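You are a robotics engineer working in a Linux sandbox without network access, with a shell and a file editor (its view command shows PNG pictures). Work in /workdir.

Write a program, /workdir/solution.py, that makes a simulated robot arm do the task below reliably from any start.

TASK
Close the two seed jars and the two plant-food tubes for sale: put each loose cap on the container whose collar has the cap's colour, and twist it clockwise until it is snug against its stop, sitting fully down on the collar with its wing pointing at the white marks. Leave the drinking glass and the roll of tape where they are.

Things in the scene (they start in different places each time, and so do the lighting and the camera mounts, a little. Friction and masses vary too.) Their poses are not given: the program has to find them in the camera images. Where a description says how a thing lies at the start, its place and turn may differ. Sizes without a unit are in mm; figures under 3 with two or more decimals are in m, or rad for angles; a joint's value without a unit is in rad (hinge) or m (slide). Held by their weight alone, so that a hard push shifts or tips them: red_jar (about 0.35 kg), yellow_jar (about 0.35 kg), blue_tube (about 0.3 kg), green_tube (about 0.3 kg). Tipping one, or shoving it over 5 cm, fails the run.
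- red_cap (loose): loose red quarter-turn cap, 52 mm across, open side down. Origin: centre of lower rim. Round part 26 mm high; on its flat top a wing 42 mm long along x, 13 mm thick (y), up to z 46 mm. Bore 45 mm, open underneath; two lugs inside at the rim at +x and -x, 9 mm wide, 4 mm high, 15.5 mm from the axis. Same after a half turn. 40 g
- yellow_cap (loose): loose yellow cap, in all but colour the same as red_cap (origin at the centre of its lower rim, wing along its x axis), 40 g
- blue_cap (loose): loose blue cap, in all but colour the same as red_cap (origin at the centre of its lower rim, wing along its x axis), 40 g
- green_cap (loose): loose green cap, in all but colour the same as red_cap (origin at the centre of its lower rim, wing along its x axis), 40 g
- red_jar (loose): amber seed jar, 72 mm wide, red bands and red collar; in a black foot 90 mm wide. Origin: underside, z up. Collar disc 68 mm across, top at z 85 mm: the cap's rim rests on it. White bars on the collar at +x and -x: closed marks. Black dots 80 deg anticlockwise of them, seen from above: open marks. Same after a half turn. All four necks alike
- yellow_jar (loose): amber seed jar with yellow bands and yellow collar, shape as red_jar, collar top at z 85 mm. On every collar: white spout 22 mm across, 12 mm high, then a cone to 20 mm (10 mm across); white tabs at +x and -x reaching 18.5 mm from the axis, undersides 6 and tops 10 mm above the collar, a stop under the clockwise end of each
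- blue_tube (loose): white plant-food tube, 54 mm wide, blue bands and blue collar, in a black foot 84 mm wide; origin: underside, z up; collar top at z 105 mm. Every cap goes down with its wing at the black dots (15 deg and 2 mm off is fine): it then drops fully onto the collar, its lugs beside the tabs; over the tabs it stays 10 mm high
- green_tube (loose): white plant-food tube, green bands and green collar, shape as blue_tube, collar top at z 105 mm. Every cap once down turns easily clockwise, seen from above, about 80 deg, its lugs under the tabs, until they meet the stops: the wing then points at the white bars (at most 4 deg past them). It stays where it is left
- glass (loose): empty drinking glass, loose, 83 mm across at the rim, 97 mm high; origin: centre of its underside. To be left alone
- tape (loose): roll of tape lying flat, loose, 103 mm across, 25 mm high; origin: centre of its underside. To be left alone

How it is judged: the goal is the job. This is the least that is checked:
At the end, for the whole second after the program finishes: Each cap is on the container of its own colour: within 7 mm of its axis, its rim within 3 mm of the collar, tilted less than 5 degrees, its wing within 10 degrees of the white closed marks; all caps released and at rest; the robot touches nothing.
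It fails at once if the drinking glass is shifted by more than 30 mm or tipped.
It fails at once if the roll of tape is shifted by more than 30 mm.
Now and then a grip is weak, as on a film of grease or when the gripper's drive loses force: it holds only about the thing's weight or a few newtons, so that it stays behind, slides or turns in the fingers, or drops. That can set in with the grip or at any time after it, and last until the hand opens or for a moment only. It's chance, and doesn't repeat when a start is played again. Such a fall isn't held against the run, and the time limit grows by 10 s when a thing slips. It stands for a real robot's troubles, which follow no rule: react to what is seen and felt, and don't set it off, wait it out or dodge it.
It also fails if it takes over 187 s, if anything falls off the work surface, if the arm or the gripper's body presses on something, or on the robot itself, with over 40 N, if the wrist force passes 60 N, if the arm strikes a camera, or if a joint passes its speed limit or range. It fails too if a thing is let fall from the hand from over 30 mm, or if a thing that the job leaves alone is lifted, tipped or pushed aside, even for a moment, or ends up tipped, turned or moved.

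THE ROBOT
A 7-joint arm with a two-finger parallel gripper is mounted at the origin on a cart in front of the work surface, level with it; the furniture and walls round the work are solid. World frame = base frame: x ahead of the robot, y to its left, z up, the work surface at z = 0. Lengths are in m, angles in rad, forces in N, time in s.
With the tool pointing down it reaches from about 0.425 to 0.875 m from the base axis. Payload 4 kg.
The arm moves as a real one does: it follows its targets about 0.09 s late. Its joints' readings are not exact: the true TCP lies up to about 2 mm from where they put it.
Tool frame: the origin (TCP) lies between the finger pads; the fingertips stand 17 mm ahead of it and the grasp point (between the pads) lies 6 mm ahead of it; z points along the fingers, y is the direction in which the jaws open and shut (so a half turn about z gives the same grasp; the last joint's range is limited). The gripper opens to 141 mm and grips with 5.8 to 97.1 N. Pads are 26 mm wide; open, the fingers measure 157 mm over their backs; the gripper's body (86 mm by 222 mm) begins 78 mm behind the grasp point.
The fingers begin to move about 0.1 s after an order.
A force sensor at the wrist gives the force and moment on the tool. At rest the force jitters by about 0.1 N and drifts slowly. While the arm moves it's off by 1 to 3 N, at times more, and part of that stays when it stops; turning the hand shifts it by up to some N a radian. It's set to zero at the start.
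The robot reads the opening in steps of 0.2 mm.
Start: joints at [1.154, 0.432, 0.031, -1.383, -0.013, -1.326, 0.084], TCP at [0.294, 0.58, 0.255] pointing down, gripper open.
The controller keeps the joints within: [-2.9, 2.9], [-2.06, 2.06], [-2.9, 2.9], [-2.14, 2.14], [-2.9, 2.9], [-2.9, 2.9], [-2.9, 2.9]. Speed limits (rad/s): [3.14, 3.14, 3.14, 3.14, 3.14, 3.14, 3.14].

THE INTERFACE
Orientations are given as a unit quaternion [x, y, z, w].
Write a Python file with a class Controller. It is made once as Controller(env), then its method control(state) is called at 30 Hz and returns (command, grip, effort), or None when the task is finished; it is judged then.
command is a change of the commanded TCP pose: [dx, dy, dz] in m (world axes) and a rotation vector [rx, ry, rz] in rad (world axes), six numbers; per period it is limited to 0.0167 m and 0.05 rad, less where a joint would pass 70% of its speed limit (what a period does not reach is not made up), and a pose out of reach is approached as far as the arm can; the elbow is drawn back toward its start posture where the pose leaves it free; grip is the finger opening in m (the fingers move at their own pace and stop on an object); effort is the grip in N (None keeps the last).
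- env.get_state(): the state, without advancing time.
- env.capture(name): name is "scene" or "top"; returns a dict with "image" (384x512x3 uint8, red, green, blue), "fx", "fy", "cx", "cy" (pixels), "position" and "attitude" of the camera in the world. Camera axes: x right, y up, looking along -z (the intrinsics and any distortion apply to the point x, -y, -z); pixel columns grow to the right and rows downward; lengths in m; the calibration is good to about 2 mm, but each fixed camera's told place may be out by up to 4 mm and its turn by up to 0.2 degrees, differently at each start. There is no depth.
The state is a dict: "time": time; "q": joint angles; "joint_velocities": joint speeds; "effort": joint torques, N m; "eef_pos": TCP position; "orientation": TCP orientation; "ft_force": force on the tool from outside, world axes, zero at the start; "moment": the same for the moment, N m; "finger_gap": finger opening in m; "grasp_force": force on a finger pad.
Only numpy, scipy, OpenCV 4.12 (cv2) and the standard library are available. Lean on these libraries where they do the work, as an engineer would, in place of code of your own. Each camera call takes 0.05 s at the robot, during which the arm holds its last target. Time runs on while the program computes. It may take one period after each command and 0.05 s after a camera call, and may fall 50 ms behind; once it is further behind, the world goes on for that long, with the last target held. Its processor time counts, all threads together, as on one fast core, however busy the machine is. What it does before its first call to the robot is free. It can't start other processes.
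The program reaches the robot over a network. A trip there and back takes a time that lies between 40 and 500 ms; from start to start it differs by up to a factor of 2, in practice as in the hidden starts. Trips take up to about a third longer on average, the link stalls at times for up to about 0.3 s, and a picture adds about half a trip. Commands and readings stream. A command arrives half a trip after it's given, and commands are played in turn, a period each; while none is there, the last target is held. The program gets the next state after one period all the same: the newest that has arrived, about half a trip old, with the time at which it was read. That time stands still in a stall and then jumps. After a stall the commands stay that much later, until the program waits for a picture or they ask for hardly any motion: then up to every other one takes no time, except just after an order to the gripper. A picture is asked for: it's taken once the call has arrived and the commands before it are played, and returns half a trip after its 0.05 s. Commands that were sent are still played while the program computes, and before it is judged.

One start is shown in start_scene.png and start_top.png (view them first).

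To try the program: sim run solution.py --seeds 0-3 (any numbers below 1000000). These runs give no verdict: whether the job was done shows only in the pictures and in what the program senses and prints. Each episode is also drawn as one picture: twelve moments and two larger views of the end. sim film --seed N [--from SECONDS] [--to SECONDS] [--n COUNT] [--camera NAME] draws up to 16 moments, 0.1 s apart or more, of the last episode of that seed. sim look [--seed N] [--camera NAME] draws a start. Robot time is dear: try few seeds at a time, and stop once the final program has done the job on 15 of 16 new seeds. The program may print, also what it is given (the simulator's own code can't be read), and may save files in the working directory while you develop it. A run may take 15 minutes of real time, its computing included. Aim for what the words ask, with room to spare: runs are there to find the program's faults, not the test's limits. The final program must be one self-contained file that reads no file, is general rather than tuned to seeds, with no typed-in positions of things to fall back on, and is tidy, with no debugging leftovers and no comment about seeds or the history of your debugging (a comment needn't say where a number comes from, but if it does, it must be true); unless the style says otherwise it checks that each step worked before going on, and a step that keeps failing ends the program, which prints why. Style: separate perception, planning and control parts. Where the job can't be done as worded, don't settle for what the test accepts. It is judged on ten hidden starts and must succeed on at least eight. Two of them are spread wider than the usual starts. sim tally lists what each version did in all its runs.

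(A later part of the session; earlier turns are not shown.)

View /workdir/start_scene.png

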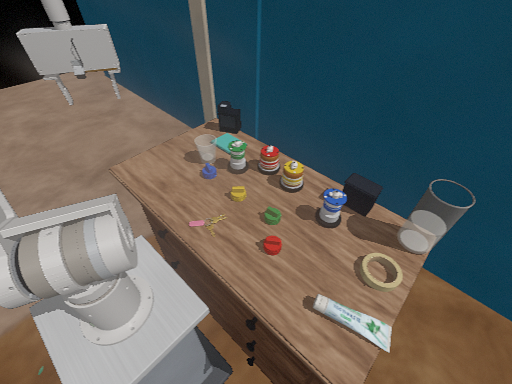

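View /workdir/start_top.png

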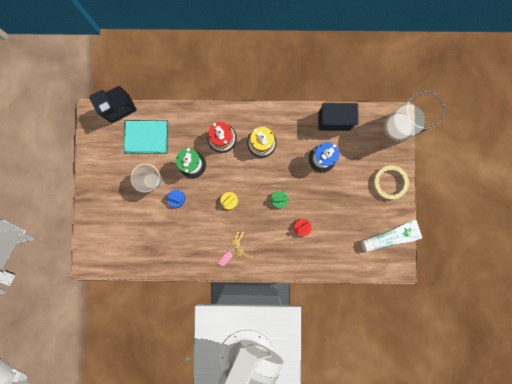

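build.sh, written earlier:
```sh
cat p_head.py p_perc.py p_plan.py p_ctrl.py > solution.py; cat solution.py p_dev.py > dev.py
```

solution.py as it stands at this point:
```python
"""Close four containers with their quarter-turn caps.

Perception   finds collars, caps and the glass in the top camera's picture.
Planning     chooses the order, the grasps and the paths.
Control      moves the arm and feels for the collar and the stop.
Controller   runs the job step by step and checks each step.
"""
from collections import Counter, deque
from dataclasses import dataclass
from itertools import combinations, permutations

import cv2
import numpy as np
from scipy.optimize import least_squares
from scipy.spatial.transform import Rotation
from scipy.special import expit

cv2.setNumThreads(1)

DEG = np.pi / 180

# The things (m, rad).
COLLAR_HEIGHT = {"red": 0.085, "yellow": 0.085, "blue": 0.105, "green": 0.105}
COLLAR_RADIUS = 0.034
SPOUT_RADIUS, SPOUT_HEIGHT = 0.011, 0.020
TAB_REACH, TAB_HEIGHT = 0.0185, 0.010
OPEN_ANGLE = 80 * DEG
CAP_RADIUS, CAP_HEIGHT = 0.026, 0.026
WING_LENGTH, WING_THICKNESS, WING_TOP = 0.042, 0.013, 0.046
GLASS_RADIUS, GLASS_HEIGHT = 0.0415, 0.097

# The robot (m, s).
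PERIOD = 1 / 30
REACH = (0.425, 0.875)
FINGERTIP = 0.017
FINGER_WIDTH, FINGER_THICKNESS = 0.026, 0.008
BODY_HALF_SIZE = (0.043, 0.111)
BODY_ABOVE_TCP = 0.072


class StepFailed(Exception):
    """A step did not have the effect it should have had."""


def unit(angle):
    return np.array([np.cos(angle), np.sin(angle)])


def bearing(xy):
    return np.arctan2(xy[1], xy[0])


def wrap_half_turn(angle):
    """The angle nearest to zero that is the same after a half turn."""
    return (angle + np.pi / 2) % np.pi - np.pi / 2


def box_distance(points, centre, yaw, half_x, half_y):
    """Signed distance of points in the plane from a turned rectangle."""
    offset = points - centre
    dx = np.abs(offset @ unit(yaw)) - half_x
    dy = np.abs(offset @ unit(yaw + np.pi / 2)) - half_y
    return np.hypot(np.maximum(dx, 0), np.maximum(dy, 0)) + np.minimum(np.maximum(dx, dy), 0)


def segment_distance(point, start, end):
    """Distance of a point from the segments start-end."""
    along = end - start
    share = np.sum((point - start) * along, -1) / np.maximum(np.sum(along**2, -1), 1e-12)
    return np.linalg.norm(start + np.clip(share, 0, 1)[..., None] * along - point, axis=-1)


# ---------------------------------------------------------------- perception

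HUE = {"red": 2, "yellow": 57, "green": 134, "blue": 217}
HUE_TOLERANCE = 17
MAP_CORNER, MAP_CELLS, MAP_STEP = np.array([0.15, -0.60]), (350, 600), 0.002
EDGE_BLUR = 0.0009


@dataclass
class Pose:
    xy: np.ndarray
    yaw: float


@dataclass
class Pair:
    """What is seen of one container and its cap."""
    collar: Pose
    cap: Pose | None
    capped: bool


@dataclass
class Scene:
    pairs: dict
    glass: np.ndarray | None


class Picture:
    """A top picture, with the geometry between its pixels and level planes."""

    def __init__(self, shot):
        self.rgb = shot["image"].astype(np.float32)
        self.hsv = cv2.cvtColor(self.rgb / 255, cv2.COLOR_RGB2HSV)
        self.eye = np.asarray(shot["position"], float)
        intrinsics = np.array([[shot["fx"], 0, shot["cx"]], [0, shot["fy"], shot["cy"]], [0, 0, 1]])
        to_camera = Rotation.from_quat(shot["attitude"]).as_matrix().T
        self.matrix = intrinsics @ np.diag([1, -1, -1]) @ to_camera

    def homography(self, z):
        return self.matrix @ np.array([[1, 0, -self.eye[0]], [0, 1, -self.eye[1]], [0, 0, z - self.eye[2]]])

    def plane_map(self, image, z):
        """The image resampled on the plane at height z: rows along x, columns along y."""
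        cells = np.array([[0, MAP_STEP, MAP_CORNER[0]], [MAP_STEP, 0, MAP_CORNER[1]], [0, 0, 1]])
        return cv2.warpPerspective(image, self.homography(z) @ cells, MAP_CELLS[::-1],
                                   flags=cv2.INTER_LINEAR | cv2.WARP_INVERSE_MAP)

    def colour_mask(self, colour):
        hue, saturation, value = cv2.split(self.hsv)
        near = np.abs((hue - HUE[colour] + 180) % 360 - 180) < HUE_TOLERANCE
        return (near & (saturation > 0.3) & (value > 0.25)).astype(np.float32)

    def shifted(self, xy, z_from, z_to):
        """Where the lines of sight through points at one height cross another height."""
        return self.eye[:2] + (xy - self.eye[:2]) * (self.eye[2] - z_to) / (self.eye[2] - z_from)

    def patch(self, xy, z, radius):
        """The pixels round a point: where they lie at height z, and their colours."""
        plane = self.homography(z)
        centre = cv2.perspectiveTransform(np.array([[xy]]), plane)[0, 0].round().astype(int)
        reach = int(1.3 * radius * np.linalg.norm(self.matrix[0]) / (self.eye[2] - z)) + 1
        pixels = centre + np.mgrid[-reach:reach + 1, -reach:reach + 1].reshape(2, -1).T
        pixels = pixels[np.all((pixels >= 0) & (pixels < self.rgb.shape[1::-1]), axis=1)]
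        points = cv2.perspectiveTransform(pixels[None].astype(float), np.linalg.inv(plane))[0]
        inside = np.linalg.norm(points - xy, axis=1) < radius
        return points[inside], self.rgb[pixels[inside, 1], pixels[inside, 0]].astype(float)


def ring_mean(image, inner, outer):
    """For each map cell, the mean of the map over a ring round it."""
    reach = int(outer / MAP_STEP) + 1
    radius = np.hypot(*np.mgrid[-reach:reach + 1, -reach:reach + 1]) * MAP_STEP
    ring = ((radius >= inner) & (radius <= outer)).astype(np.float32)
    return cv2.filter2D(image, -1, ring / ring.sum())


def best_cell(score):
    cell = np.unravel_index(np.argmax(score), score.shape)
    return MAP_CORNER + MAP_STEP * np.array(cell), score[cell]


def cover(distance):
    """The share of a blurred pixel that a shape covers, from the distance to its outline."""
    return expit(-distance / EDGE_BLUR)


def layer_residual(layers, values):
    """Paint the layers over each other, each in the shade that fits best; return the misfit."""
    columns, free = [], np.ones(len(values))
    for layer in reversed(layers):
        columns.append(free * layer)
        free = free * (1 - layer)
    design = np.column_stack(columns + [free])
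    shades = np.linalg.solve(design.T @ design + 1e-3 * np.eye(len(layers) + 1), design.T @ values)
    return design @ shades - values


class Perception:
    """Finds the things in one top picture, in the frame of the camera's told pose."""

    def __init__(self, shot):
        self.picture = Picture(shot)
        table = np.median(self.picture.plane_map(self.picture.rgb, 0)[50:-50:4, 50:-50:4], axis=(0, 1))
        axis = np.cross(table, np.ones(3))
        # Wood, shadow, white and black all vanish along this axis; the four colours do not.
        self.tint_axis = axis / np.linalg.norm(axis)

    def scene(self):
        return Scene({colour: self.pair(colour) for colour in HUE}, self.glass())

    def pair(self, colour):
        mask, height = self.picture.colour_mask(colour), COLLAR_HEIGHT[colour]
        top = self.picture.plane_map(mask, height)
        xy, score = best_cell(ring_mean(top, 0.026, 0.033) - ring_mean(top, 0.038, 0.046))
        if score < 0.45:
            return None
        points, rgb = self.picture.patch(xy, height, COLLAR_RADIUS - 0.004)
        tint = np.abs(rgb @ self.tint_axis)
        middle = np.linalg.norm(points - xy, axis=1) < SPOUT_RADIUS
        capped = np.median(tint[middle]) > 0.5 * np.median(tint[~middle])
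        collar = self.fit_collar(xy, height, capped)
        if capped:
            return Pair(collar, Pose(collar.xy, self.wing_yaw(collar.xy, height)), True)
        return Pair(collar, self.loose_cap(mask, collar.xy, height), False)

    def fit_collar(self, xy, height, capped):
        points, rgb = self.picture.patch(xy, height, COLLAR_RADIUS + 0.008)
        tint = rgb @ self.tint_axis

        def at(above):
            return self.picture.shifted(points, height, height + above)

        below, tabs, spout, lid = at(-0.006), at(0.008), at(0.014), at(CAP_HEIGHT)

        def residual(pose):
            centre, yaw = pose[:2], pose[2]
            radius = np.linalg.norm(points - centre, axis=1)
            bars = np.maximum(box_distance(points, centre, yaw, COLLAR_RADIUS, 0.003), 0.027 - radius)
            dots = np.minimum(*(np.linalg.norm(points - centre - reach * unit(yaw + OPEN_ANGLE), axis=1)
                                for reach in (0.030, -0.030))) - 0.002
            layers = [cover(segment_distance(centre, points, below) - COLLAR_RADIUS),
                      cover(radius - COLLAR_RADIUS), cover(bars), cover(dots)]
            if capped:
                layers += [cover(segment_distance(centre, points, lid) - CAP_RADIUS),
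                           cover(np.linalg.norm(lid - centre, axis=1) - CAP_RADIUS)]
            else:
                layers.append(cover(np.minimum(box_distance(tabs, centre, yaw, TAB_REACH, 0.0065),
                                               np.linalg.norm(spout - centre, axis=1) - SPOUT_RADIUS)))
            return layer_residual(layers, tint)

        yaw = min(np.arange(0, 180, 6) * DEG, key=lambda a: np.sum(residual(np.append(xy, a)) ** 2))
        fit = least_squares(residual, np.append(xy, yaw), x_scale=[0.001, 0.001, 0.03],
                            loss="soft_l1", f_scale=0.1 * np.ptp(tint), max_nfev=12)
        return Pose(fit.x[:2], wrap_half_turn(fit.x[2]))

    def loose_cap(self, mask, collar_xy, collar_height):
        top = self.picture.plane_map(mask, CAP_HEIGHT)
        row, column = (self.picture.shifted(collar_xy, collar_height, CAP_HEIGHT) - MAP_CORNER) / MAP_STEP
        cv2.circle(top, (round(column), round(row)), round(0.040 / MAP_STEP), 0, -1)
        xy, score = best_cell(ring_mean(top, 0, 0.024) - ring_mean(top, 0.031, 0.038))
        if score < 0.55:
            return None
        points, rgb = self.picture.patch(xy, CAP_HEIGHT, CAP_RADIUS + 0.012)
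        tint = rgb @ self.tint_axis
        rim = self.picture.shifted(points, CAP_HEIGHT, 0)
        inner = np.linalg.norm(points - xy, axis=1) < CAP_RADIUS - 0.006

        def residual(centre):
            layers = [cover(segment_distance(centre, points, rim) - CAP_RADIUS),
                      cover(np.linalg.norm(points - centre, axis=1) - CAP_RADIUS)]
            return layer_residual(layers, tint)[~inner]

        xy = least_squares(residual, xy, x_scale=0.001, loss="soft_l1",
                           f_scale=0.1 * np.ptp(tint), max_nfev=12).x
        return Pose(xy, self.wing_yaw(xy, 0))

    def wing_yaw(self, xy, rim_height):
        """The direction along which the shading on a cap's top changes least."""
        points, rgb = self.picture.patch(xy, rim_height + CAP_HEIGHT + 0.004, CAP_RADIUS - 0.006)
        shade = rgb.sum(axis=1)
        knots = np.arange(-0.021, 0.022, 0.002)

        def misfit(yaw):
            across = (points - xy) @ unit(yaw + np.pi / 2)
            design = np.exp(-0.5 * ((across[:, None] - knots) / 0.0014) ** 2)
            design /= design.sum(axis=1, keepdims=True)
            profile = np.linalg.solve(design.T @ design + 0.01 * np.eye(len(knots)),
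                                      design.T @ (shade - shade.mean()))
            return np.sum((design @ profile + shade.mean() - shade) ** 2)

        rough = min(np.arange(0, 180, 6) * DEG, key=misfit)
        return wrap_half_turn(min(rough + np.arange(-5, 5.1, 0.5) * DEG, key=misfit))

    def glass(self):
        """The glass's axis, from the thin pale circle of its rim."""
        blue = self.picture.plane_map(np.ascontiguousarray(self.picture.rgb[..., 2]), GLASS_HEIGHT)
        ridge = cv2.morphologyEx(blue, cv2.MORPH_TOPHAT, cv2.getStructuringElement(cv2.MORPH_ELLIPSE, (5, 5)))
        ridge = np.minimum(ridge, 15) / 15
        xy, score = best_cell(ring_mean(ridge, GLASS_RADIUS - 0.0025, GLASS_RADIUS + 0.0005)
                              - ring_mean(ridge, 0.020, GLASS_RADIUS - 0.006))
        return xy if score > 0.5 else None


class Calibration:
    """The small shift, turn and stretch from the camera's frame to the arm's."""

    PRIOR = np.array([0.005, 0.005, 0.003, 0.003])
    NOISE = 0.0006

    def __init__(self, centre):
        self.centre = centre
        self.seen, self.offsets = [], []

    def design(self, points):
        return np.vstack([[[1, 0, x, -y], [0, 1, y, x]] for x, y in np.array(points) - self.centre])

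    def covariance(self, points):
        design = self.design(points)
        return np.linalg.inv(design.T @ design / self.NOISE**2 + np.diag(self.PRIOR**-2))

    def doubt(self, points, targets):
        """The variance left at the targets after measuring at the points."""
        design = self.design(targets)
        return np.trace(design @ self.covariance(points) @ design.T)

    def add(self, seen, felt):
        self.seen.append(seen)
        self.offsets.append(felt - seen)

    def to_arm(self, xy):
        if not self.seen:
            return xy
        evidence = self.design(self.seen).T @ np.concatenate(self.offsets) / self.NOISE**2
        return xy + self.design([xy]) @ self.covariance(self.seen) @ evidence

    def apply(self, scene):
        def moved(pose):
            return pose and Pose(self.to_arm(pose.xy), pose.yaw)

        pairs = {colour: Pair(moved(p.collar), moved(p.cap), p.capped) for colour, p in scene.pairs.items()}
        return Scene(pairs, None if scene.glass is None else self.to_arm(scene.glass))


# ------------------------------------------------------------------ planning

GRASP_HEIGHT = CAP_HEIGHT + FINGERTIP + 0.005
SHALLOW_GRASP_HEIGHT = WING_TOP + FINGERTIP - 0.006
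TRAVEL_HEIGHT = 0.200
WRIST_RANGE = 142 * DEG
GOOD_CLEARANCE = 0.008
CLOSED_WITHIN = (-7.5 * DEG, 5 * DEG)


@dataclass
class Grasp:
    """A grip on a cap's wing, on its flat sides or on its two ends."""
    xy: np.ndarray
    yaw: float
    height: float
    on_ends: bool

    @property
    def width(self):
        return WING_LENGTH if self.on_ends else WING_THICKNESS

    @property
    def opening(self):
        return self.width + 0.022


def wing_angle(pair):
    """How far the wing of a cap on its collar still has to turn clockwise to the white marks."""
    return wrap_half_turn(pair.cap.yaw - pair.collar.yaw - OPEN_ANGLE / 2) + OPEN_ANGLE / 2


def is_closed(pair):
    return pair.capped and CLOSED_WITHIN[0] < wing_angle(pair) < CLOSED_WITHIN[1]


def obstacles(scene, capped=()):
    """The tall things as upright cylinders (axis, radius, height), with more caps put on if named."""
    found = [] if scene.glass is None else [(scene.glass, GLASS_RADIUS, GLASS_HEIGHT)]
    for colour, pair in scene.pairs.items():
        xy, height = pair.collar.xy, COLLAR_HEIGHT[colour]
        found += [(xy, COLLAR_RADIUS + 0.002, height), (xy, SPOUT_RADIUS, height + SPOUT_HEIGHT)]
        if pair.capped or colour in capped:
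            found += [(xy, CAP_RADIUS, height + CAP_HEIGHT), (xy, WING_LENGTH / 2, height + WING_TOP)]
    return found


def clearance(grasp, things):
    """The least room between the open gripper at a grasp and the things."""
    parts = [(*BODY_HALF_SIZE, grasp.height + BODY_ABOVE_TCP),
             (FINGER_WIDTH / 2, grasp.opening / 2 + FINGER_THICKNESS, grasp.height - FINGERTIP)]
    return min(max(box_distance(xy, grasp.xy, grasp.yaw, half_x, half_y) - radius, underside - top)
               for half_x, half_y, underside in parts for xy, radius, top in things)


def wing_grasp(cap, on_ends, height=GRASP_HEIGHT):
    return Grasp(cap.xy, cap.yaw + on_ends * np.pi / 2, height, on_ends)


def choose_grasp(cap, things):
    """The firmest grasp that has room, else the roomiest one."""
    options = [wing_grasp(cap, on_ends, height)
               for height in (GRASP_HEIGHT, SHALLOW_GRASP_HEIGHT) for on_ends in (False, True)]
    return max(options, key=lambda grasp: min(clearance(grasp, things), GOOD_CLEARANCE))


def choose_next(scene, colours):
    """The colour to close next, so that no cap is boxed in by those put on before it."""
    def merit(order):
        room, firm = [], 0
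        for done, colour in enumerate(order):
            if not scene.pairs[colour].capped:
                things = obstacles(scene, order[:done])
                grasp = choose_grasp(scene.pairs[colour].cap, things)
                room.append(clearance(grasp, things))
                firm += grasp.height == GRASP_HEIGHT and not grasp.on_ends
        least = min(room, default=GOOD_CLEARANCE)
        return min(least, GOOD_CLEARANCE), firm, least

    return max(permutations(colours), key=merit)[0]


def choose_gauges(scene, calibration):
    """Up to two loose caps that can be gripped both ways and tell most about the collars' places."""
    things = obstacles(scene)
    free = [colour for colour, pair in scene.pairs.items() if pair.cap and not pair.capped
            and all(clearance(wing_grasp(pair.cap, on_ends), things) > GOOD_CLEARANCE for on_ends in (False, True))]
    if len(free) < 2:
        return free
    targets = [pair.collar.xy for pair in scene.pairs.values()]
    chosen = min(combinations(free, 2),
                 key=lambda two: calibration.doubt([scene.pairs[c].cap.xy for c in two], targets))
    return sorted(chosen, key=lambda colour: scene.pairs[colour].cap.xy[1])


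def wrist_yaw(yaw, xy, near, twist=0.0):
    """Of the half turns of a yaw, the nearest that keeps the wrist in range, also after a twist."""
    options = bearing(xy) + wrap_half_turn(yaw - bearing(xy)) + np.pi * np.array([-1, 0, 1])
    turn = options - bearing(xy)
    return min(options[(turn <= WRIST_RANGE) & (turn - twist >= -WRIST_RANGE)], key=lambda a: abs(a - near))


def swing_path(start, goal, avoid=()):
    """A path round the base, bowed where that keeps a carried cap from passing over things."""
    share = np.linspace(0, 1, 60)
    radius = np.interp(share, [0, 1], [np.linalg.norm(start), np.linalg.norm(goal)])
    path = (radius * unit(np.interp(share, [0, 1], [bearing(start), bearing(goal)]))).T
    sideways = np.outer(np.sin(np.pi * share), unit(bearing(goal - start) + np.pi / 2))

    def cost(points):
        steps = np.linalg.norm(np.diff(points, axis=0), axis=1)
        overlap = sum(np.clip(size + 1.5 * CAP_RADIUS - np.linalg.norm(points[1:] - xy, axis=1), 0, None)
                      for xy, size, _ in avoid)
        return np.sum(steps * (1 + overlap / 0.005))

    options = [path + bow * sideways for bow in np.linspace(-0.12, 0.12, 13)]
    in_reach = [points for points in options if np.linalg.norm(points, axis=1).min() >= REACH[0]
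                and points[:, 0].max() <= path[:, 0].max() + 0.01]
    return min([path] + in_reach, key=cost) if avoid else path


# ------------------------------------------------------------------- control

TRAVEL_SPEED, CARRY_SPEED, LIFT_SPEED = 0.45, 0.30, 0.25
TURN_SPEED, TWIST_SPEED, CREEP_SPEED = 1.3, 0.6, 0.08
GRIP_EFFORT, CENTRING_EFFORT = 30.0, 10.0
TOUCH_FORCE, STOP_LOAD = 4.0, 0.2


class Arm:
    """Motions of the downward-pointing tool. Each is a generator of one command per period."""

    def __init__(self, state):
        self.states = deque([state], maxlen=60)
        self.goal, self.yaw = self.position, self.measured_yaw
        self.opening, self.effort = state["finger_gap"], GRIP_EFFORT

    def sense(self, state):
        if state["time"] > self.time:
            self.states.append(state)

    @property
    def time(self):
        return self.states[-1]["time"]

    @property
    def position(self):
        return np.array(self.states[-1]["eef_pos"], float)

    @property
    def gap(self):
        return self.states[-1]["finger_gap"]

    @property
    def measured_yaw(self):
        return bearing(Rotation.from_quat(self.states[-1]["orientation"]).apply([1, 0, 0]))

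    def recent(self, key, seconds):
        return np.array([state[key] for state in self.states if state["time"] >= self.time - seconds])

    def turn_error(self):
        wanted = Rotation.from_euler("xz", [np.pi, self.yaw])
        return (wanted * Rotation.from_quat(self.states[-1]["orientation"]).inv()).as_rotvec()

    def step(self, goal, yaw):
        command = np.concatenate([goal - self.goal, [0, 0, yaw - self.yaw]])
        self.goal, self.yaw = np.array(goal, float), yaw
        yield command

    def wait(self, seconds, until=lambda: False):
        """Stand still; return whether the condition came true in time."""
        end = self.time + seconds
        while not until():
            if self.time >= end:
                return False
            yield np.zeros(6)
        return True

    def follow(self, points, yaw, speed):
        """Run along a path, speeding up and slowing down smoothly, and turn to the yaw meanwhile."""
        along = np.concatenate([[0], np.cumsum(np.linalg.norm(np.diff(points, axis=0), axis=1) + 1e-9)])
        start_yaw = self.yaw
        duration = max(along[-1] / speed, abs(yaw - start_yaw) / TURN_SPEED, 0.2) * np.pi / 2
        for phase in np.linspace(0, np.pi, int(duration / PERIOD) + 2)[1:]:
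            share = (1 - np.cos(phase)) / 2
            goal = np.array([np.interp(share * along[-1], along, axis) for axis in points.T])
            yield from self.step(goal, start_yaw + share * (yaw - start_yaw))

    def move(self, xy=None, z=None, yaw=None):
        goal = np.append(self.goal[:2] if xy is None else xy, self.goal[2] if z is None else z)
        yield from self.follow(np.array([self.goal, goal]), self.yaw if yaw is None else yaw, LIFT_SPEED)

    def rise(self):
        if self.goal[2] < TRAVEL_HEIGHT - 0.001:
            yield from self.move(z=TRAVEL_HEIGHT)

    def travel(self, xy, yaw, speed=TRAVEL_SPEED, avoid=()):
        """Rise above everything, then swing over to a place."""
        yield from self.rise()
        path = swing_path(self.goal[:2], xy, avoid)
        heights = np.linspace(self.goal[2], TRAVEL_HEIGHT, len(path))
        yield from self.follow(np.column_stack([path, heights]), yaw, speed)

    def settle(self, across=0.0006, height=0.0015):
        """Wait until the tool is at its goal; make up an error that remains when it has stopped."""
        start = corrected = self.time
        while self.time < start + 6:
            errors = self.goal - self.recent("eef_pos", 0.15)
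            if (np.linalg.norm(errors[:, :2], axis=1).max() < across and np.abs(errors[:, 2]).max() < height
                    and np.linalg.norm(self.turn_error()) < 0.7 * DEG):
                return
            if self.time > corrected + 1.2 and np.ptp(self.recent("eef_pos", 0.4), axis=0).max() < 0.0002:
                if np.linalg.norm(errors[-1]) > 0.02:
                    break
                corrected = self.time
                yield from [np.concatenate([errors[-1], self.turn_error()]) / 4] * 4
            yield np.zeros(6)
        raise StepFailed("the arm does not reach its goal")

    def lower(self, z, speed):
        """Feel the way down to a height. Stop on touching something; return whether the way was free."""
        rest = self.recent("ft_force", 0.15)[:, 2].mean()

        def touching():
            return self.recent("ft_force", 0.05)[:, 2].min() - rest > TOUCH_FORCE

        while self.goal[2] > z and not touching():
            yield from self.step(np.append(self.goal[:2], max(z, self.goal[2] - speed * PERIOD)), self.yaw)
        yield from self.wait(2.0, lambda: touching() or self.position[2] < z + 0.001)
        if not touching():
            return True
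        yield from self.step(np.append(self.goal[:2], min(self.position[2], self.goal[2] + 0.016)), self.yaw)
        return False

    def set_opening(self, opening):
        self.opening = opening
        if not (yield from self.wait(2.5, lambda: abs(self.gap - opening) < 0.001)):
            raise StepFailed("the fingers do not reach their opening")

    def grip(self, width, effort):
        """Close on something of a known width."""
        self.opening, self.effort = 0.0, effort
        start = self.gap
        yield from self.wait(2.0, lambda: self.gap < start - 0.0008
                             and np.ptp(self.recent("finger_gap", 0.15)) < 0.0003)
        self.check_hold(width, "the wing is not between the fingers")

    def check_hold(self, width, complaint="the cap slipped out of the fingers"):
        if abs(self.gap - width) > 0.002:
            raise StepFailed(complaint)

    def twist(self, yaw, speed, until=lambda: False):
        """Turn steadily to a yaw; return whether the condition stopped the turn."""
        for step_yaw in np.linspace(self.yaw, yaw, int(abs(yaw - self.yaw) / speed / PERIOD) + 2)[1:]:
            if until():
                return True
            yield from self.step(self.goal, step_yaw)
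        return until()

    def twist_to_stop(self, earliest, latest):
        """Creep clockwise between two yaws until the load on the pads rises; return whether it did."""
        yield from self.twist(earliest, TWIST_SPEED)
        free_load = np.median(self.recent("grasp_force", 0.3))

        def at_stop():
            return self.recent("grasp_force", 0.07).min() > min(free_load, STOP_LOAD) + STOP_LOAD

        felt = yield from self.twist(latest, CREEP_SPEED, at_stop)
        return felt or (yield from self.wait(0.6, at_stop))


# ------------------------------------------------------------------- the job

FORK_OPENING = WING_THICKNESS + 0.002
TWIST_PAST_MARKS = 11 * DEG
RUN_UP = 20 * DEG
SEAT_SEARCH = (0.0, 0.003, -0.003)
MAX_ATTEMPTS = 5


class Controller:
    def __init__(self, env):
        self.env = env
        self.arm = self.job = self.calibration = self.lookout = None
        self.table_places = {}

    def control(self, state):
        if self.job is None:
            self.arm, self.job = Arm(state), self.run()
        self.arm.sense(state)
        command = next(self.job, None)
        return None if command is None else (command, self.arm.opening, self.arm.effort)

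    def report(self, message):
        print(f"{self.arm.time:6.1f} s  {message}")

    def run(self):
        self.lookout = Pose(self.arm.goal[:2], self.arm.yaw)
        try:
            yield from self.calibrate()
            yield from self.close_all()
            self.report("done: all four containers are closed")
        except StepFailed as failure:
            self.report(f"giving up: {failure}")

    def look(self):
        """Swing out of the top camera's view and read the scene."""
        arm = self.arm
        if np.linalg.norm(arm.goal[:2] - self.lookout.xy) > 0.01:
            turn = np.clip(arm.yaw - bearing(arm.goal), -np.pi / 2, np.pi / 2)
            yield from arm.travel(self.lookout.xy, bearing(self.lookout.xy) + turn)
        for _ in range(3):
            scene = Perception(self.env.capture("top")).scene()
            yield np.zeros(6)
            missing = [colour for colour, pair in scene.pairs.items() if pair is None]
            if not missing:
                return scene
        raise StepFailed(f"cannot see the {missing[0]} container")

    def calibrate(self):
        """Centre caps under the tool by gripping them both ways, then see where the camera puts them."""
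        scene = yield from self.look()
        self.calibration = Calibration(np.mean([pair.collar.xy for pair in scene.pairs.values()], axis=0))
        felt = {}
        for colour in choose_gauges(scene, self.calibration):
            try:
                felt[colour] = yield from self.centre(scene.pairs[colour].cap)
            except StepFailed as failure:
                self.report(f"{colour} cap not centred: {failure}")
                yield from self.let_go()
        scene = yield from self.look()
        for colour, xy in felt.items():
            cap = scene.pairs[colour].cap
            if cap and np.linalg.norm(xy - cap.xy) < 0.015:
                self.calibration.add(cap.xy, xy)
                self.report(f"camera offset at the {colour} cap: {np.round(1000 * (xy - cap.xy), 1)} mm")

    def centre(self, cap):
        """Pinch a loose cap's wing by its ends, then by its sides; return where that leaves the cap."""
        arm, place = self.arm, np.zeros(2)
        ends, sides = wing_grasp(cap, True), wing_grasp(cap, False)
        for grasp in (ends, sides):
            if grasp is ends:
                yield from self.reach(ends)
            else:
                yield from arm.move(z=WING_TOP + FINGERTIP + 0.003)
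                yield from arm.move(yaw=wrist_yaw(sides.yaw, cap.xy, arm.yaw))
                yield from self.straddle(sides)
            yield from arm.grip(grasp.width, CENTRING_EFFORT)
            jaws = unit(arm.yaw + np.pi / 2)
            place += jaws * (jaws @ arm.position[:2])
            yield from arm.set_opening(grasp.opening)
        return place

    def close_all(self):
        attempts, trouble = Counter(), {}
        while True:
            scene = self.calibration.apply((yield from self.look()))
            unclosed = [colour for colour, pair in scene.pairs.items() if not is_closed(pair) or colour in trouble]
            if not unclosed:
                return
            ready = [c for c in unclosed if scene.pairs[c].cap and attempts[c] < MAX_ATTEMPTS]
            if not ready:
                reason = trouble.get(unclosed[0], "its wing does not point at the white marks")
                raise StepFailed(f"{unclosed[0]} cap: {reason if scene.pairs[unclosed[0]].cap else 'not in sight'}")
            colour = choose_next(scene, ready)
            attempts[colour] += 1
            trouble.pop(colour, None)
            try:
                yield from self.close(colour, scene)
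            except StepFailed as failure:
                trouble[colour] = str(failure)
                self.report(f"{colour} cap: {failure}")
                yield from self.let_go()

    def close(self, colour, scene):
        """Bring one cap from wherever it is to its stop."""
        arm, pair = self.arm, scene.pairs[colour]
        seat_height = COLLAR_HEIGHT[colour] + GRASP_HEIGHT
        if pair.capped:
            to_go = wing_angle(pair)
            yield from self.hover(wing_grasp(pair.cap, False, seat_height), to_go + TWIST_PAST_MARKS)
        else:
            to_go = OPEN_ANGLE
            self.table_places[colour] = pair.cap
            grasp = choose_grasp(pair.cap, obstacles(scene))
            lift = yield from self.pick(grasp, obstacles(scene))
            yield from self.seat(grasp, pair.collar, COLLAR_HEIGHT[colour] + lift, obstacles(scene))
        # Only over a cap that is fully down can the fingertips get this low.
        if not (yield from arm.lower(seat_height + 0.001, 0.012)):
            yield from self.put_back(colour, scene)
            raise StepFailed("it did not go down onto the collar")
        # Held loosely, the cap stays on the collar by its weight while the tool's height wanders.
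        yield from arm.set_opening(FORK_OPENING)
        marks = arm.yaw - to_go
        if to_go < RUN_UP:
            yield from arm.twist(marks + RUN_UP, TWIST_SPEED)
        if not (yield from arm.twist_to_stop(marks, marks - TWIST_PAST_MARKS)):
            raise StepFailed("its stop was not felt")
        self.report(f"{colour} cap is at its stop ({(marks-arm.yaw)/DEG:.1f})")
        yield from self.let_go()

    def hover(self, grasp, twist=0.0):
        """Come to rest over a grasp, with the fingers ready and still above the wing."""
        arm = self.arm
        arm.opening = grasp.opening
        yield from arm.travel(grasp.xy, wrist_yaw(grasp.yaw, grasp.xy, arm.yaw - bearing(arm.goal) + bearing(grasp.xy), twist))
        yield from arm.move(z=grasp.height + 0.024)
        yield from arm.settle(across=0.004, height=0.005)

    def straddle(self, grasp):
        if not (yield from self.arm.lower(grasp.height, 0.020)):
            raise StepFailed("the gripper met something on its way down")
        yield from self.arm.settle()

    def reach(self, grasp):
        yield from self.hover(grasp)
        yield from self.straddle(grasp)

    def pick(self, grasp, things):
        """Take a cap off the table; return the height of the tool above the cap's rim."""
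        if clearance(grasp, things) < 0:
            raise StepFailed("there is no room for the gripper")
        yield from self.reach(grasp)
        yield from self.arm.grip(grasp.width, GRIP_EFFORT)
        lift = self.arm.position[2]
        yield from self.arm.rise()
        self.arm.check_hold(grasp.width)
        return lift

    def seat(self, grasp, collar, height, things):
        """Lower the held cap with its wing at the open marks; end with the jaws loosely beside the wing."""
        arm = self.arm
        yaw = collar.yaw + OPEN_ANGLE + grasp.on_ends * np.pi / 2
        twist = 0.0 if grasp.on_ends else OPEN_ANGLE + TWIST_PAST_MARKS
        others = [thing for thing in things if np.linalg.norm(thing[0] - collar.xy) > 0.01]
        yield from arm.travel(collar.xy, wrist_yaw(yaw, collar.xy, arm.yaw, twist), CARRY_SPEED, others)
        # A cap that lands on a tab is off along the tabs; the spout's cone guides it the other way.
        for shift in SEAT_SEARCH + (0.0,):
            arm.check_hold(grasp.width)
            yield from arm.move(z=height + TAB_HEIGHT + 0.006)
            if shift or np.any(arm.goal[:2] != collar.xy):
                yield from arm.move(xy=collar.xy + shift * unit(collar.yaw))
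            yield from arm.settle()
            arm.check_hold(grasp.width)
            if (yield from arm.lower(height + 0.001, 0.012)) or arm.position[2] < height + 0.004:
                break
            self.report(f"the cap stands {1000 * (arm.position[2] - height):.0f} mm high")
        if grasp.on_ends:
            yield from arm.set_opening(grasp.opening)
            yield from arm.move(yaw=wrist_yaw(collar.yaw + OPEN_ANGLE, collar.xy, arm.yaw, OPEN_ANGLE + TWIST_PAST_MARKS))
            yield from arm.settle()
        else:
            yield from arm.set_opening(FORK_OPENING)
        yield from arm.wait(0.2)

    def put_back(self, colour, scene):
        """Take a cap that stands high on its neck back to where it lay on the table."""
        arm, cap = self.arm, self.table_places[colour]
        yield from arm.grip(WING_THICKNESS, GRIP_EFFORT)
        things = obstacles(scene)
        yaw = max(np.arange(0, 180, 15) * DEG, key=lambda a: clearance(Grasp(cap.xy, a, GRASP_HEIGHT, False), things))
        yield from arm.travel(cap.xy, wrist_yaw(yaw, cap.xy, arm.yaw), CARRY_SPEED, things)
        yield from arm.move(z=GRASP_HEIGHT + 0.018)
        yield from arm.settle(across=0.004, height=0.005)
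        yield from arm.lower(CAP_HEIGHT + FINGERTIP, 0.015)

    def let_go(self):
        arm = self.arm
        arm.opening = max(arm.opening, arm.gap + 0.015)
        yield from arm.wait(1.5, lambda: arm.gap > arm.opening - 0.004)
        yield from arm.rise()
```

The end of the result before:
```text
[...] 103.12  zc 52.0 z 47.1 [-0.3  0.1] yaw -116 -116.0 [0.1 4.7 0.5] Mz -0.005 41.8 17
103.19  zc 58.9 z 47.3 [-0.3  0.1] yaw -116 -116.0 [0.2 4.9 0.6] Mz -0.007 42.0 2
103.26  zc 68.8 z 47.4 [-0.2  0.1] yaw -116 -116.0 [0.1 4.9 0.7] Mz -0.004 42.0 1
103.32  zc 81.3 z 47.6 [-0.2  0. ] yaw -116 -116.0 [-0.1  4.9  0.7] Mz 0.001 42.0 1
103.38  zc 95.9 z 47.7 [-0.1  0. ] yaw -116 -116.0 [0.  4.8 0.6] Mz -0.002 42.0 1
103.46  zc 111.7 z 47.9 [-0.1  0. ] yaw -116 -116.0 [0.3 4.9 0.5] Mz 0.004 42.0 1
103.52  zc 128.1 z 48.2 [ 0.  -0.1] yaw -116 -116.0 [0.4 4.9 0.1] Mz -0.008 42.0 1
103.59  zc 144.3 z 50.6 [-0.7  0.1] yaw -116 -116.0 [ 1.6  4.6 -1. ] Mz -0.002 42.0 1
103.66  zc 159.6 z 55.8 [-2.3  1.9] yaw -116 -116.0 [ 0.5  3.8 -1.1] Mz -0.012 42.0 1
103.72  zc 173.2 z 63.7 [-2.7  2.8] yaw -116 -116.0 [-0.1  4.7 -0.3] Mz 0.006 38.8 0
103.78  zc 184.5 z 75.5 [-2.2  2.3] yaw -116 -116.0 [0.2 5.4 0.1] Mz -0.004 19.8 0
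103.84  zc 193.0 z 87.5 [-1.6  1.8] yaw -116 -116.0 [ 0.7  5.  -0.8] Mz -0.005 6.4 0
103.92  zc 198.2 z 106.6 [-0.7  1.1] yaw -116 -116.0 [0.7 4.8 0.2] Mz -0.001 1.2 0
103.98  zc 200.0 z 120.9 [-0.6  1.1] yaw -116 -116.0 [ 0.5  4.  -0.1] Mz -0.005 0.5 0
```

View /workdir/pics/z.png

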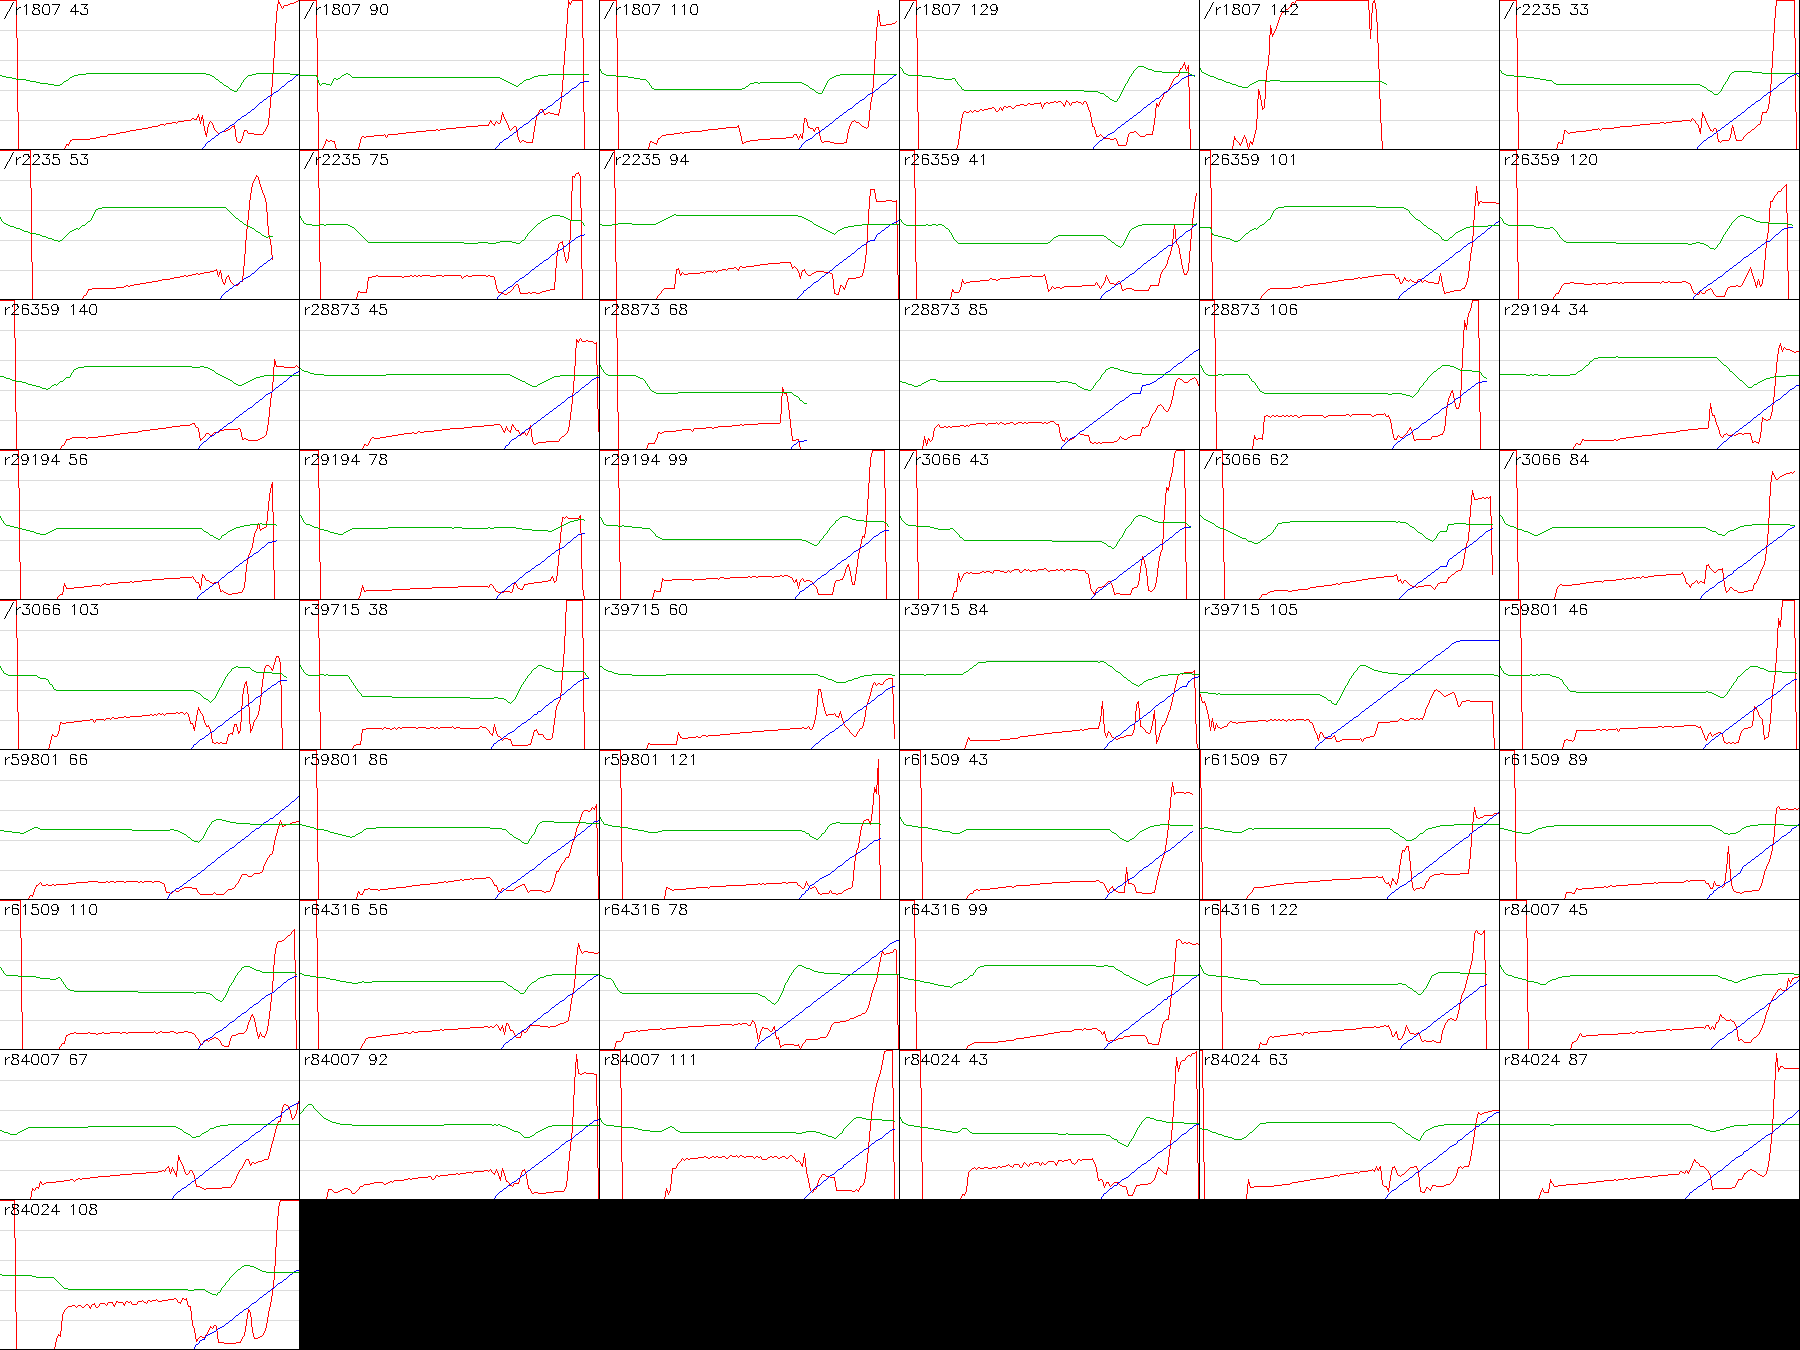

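```bash
cd /workdir; cat > edit.py <<'E'
def sub(f,*prs):
    s=open(f).read()
    for a,b in zip(prs[::2],prs[1::2]):
        assert s.count(a)==1,(a,s.count(a)); s=s.replace(a,b)
    open(f,'w').write(s)
def between(f,a,b,new):
    s=open(f).read(); i=s.index(a); j=s.index(b,i); open(f,'w').write(s[:i]+new+s[j:])
E
cp solution.py sol_old.py; python3 - <<'E'
from edit import *
between('p_perc.py','    def wing_yaw(','    def glass(','''    def wing_pose(self, xy, rim_height):
        """The wing's top: an evenly lit bar between two darker lines."""
        top = rim_height + WING_TOP
        lit = np.percentile(self.picture.patch(xy, top, CAP_RADIUS - 0.010)[1].mean(axis=1), 80)
        grid = np.stack(np.mgrid[-20:21, -14:15], axis=-1) * 0.001
        across = np.abs(np.arange(-9, 10)) * 0.001
        inside, beside = across < WING_THICKNESS / 2 - 0.002, across > WING_THICKNESS / 2
        bar = np.tile(beside / beside.sum() - inside / inside.sum(), (35, 1)).astype(np.float32)

        def match(yaw):
            points = xy + grid @ np.array([unit(yaw), unit(yaw + np.pi / 2)])
            darkness = np.log1p(np.maximum(lit - self.picture.sample(points, top).mean(axis=-1), 0) / 3)
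            _, score, _, (column, row) = cv2.minMaxLoc(cv2.matchTemplate(darkness.astype(np.float32), bar, cv2.TM_CCORR))
            return score, Pose(points[row + len(bar) // 2, column + len(across) // 2], yaw)

        rough = max((match(yaw) for yaw in np.arange(0, 180, 5) * DEG), key=lambda found: found[0])[1]
        return Pose(rough.xy, self.edge_direction(rough, top))

    def edge_direction(self, wing, top):
        """Near a rough pose, the direction along which the shading at the wing's sides changes least."""
        points, rgb = self.picture.patch(wing.xy, top, CAP_RADIUS)
        near = box_distance(points, wing.xy, wing.yaw, 0.015, 0.011) < 0
        points, shade = points[near] - wing.xy, rgb[near].mean(axis=1) - rgb[near].mean()
        knots = np.arange(-0.014, 0.0145, 0.001)

        def misfit(yaw):
            design = np.exp(-0.5 * (((points @ unit(yaw + np.pi / 2))[:, None] - knots) / 0.0015) ** 2)
            profile = np.linalg.solve(design.T @ design + 0.05 * np.eye(len(knots)), design.T @ shade)
            return np.sum((design @ profile - shade) ** 2)

        return wrap_half_turn(min(wing.yaw + np.arange(-10, 10.1, 0.5) * DEG, key=misfit))

''')
sub('p_perc.py','Pose(collar.xy, self.wing_yaw(collar.xy, height))','self.wing_pose(collar.xy, height)','self.wing_yaw(xy, 0)','self.wing_pose(xy, 0).yaw',
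'''    def patch(self''','''    def sample(self, points, z):
        """The colours at a grid of points at height z."""
        pixels = cv2.perspectiveTransform(points, self.homography(z)).astype(np.float32)
        return cv2.remap(self.rgb, pixels, None, cv2.INTER_LINEAR)

    def patch(self''',
'''        yaw = min(np.arange(0, 180, 6) * DEG, key=lambda a: np.sum(residual(np.append(xy, a)) ** 2))
''','''        angles = np.arange(0, 180, 3) * DEG
        ring = xy + MARK_RADIUS * np.array([unit(angles).T, -unit(angles).T])
        yaw = angles[np.argmax(self.picture.sample(ring, height).min(axis=-1).sum(axis=0))]
''','(0.030, -0.030)','(MARK_RADIUS, -MARK_RADIUS)')
sub('p_head.py','COLLAR_RADIUS = 0.034','COLLAR_RADIUS, MARK_RADIUS = 0.034, 0.030')
E
sh build.sh; cat > t5.py <<'E'
import pickle,glob,sys,time,numpy as np
import solution as N, sol_old as O
from multiprocessing import Pool
def job(f):
    log,shots=pickle.load(open(f,'rb')); out=[]; seen={}
    for sh in shots:
        a=N.Perception(sh).scene(); b=O.Perception(sh).scene()
        for c,p in a.pairs.items():
            q=b.pairs[c]
            if p.capped: seen.setdefault(c,[]).append('%.0f/%.0f'%(N.wing_angle(p)/N.DEG,N.wing_angle(q)/N.DEG))
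            elif p.cap:
                d=N.wrap_half_turn(p.cap.yaw-q.cap.yaw)/N.DEG; e=N.wrap_half_turn(p.collar.yaw-q.collar.yaw)/N.DEG
                if abs(d)>2 or abs(e)>1: out.append('%s %.1f %.1f'%(c,d,e))
    return f,out,{c:' '.join(v) for c,v in seen.items()}
for r in Pool(4).map(job,sorted(glob.glob(sys.argv[1]))): print(*r)
E
OMP_NUM_THREADS=1 python3 t5.py 'old/r*.pkl'
```

```text
old/r1807.pkl ['red 67.0 -0.0', 'red 68.0 -0.0', 'red 66.5 -0.0'] {'red': '-2/90 -2/-0 1/2 1/2 1/2 1/2 1/2 1/2 1/2 1/2', 'yellow': '-3/-3 -3/-3 -3/-3 -3/-3 -3/-3 -3/-3 -3/-3', 'green': '-3/-2 -3/-2 -2/85 -2/-3 0/2 0/2', 'blue': '-5/76 -28/-27 -27/-27 -28/-27 -27/53'}
old/r2235.pkl [] {'red': '-2/-3 -2/-3 -2/-3 -2/-3', 'yellow': '-1/-0 -1/-0 -1/-0', 'green': '-1/-2 -1/-2', 'blue': '-2/-2'}
old/r26359.pkl [] {'red': '-4/89 -4/95 -3/93 -4/92 -4/-4 -4/-4 -4/-4 -4/90', 'yellow': '-2/-2 -2/-2 -2/-2', 'green': '-2/-2 -2/-2', 'blue': '-2/-3'}
old/r28873.pkl ['green 4.5 -0.0', 'green 4.5 0.0', 'green 4.5 -0.0', 'green 4.5 -0.0'] {'red': '-2/-1 -2/-1 -2/-1 -2/-1', 'yellow': '3/3 3/3 3/3', 'green': '-6/-6 -6/-6', 'blue': '-2/-2'}
old/r29194.pkl ['yellow -2.5 0.0', 'yellow -2.5 0.0', 'yellow -2.5 0.0'] {'red': '-2/-3 -2/-3 -2/-3 -2/-3', 'yellow': '-2/-2 -2/-2 -1/-1', 'blue': '-2/-1 -1/-1', 'green': '-2/-1'}
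old/r3066.pkl [] {'green': '-3/-3 -3/-3 -3/-3 -3/-3', 'blue': '-1/-2 -2/-2 -0/-1', 'yellow': '-2/-2 -2/-2', 'red': '-3/-3'}
old/r39715.pkl [] {'red': '-2/-3 -2/-3 -2/-3 -2/-3 -2/-3', 'green': '-2/-2 -3/-2 -2/-2 -3/-2', 'blue': '-4/-4 -4/-5 -4/-5', 'yellow': '-6/-6 -7/-6'}
old/r59801.pkl [] {'yellow': '3/1 4/-2 4/-1 3/1 3/1 3/1 3/1 3/1', 'green': '-5/-5 -5/-5 -5/-5 -5/-5 -5/-5 -5/-5 -5/-5', 'blue': '-5/-19 -5/-19 -5/-19 -4/-23 -2/-19 -3/-19', 'red': '-2/-3 -2/-3 -2/-3 -2/-3'}
old/r61509.pkl [] {'red': '-1/-4 -1/-3 -1/-4 -1/-3', 'yellow': '-3/-3 -3/-3 -3/-3', 'green': '-1/-3 -1/-3', 'blue': '-1/-1'}
old/r64316.pkl [] {'green': '-3/-2 -3/-2 -3/-2 -3/-2', 'blue': '-9/-7 -9/-6 -9/-7', 'red': '-2/-2 -2/-2', 'yellow': '-2/-1'}
old/r84007.pkl [] {'green': '-3/-4 -3/-4 -3/-4 -3/-4', 'yellow': '-5/-3 -5/-3 -5/-3', 'red': '-1/-1 -1/-1', 'blue': '-2/-2'}
old/r84024.pkl ['green 87.0 0.0', 'blue 81.5 0.1', 'green -78.0 0.0', 'blue 81.0 0.0', 'green 87.0 0.0', 'blue 81.0 0.0', 'blue 81.0 0.0'] {'green': '-1/-1 -1/-1 -1/-1 -1/-1', 'blue': '-4/-4 -4/-4 -4/-4', 'yellow': '-2/-2 -2/-2', 'red': '-1/-1'}
```

```bash
cd /workdir; cat > t6.py <<'E'
import pickle,cv2,numpy as np
import solution as N, sol_old as O
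from solution import *
ims=[]
for f,i,c in(('1807',0,'red'),('84024',0,'green'),('84024',0,'blue'),('28873',3,'green'),('59801',-1,'yellow'),('64316',-1,'blue')):
    sh=pickle.load(open('old/r%s.pkl'%f,'rb'))[1][i]; P=Perception(sh); p=P.scene().pairs[c]; h=COLLAR_HEIGHT[c]*p.capped
    w=P.wing_pose(p.collar.xy if p.capped else p.cap.xy,h)
    g=w.xy+np.stack(np.mgrid[150:-150:-1,150:-150:-1],-1)*.00025
    im=P.picture.sample(g,h+WING_TOP); a=im[...,::-1].astype(np.uint8).copy()
    u=unit(w.yaw)[::-1]*100; cv2.line(a,tuple((150+u).astype(int)),tuple((150-u).astype(int)),(0,0,0))
    m=im.mean(-1); lit=np.percentile(m[100:200,100:200],80); d=np.log1p(np.maximum(lit-m,0)/3)
    ims.append(np.vstack([a,cv2.cvtColor(np.clip(d*80,0,255).astype(np.uint8),8)]))
cv2.imwrite('pics/z.png',np.hstack(ims))
E
python3 t6.py
```

View /workdir/pics/z.png

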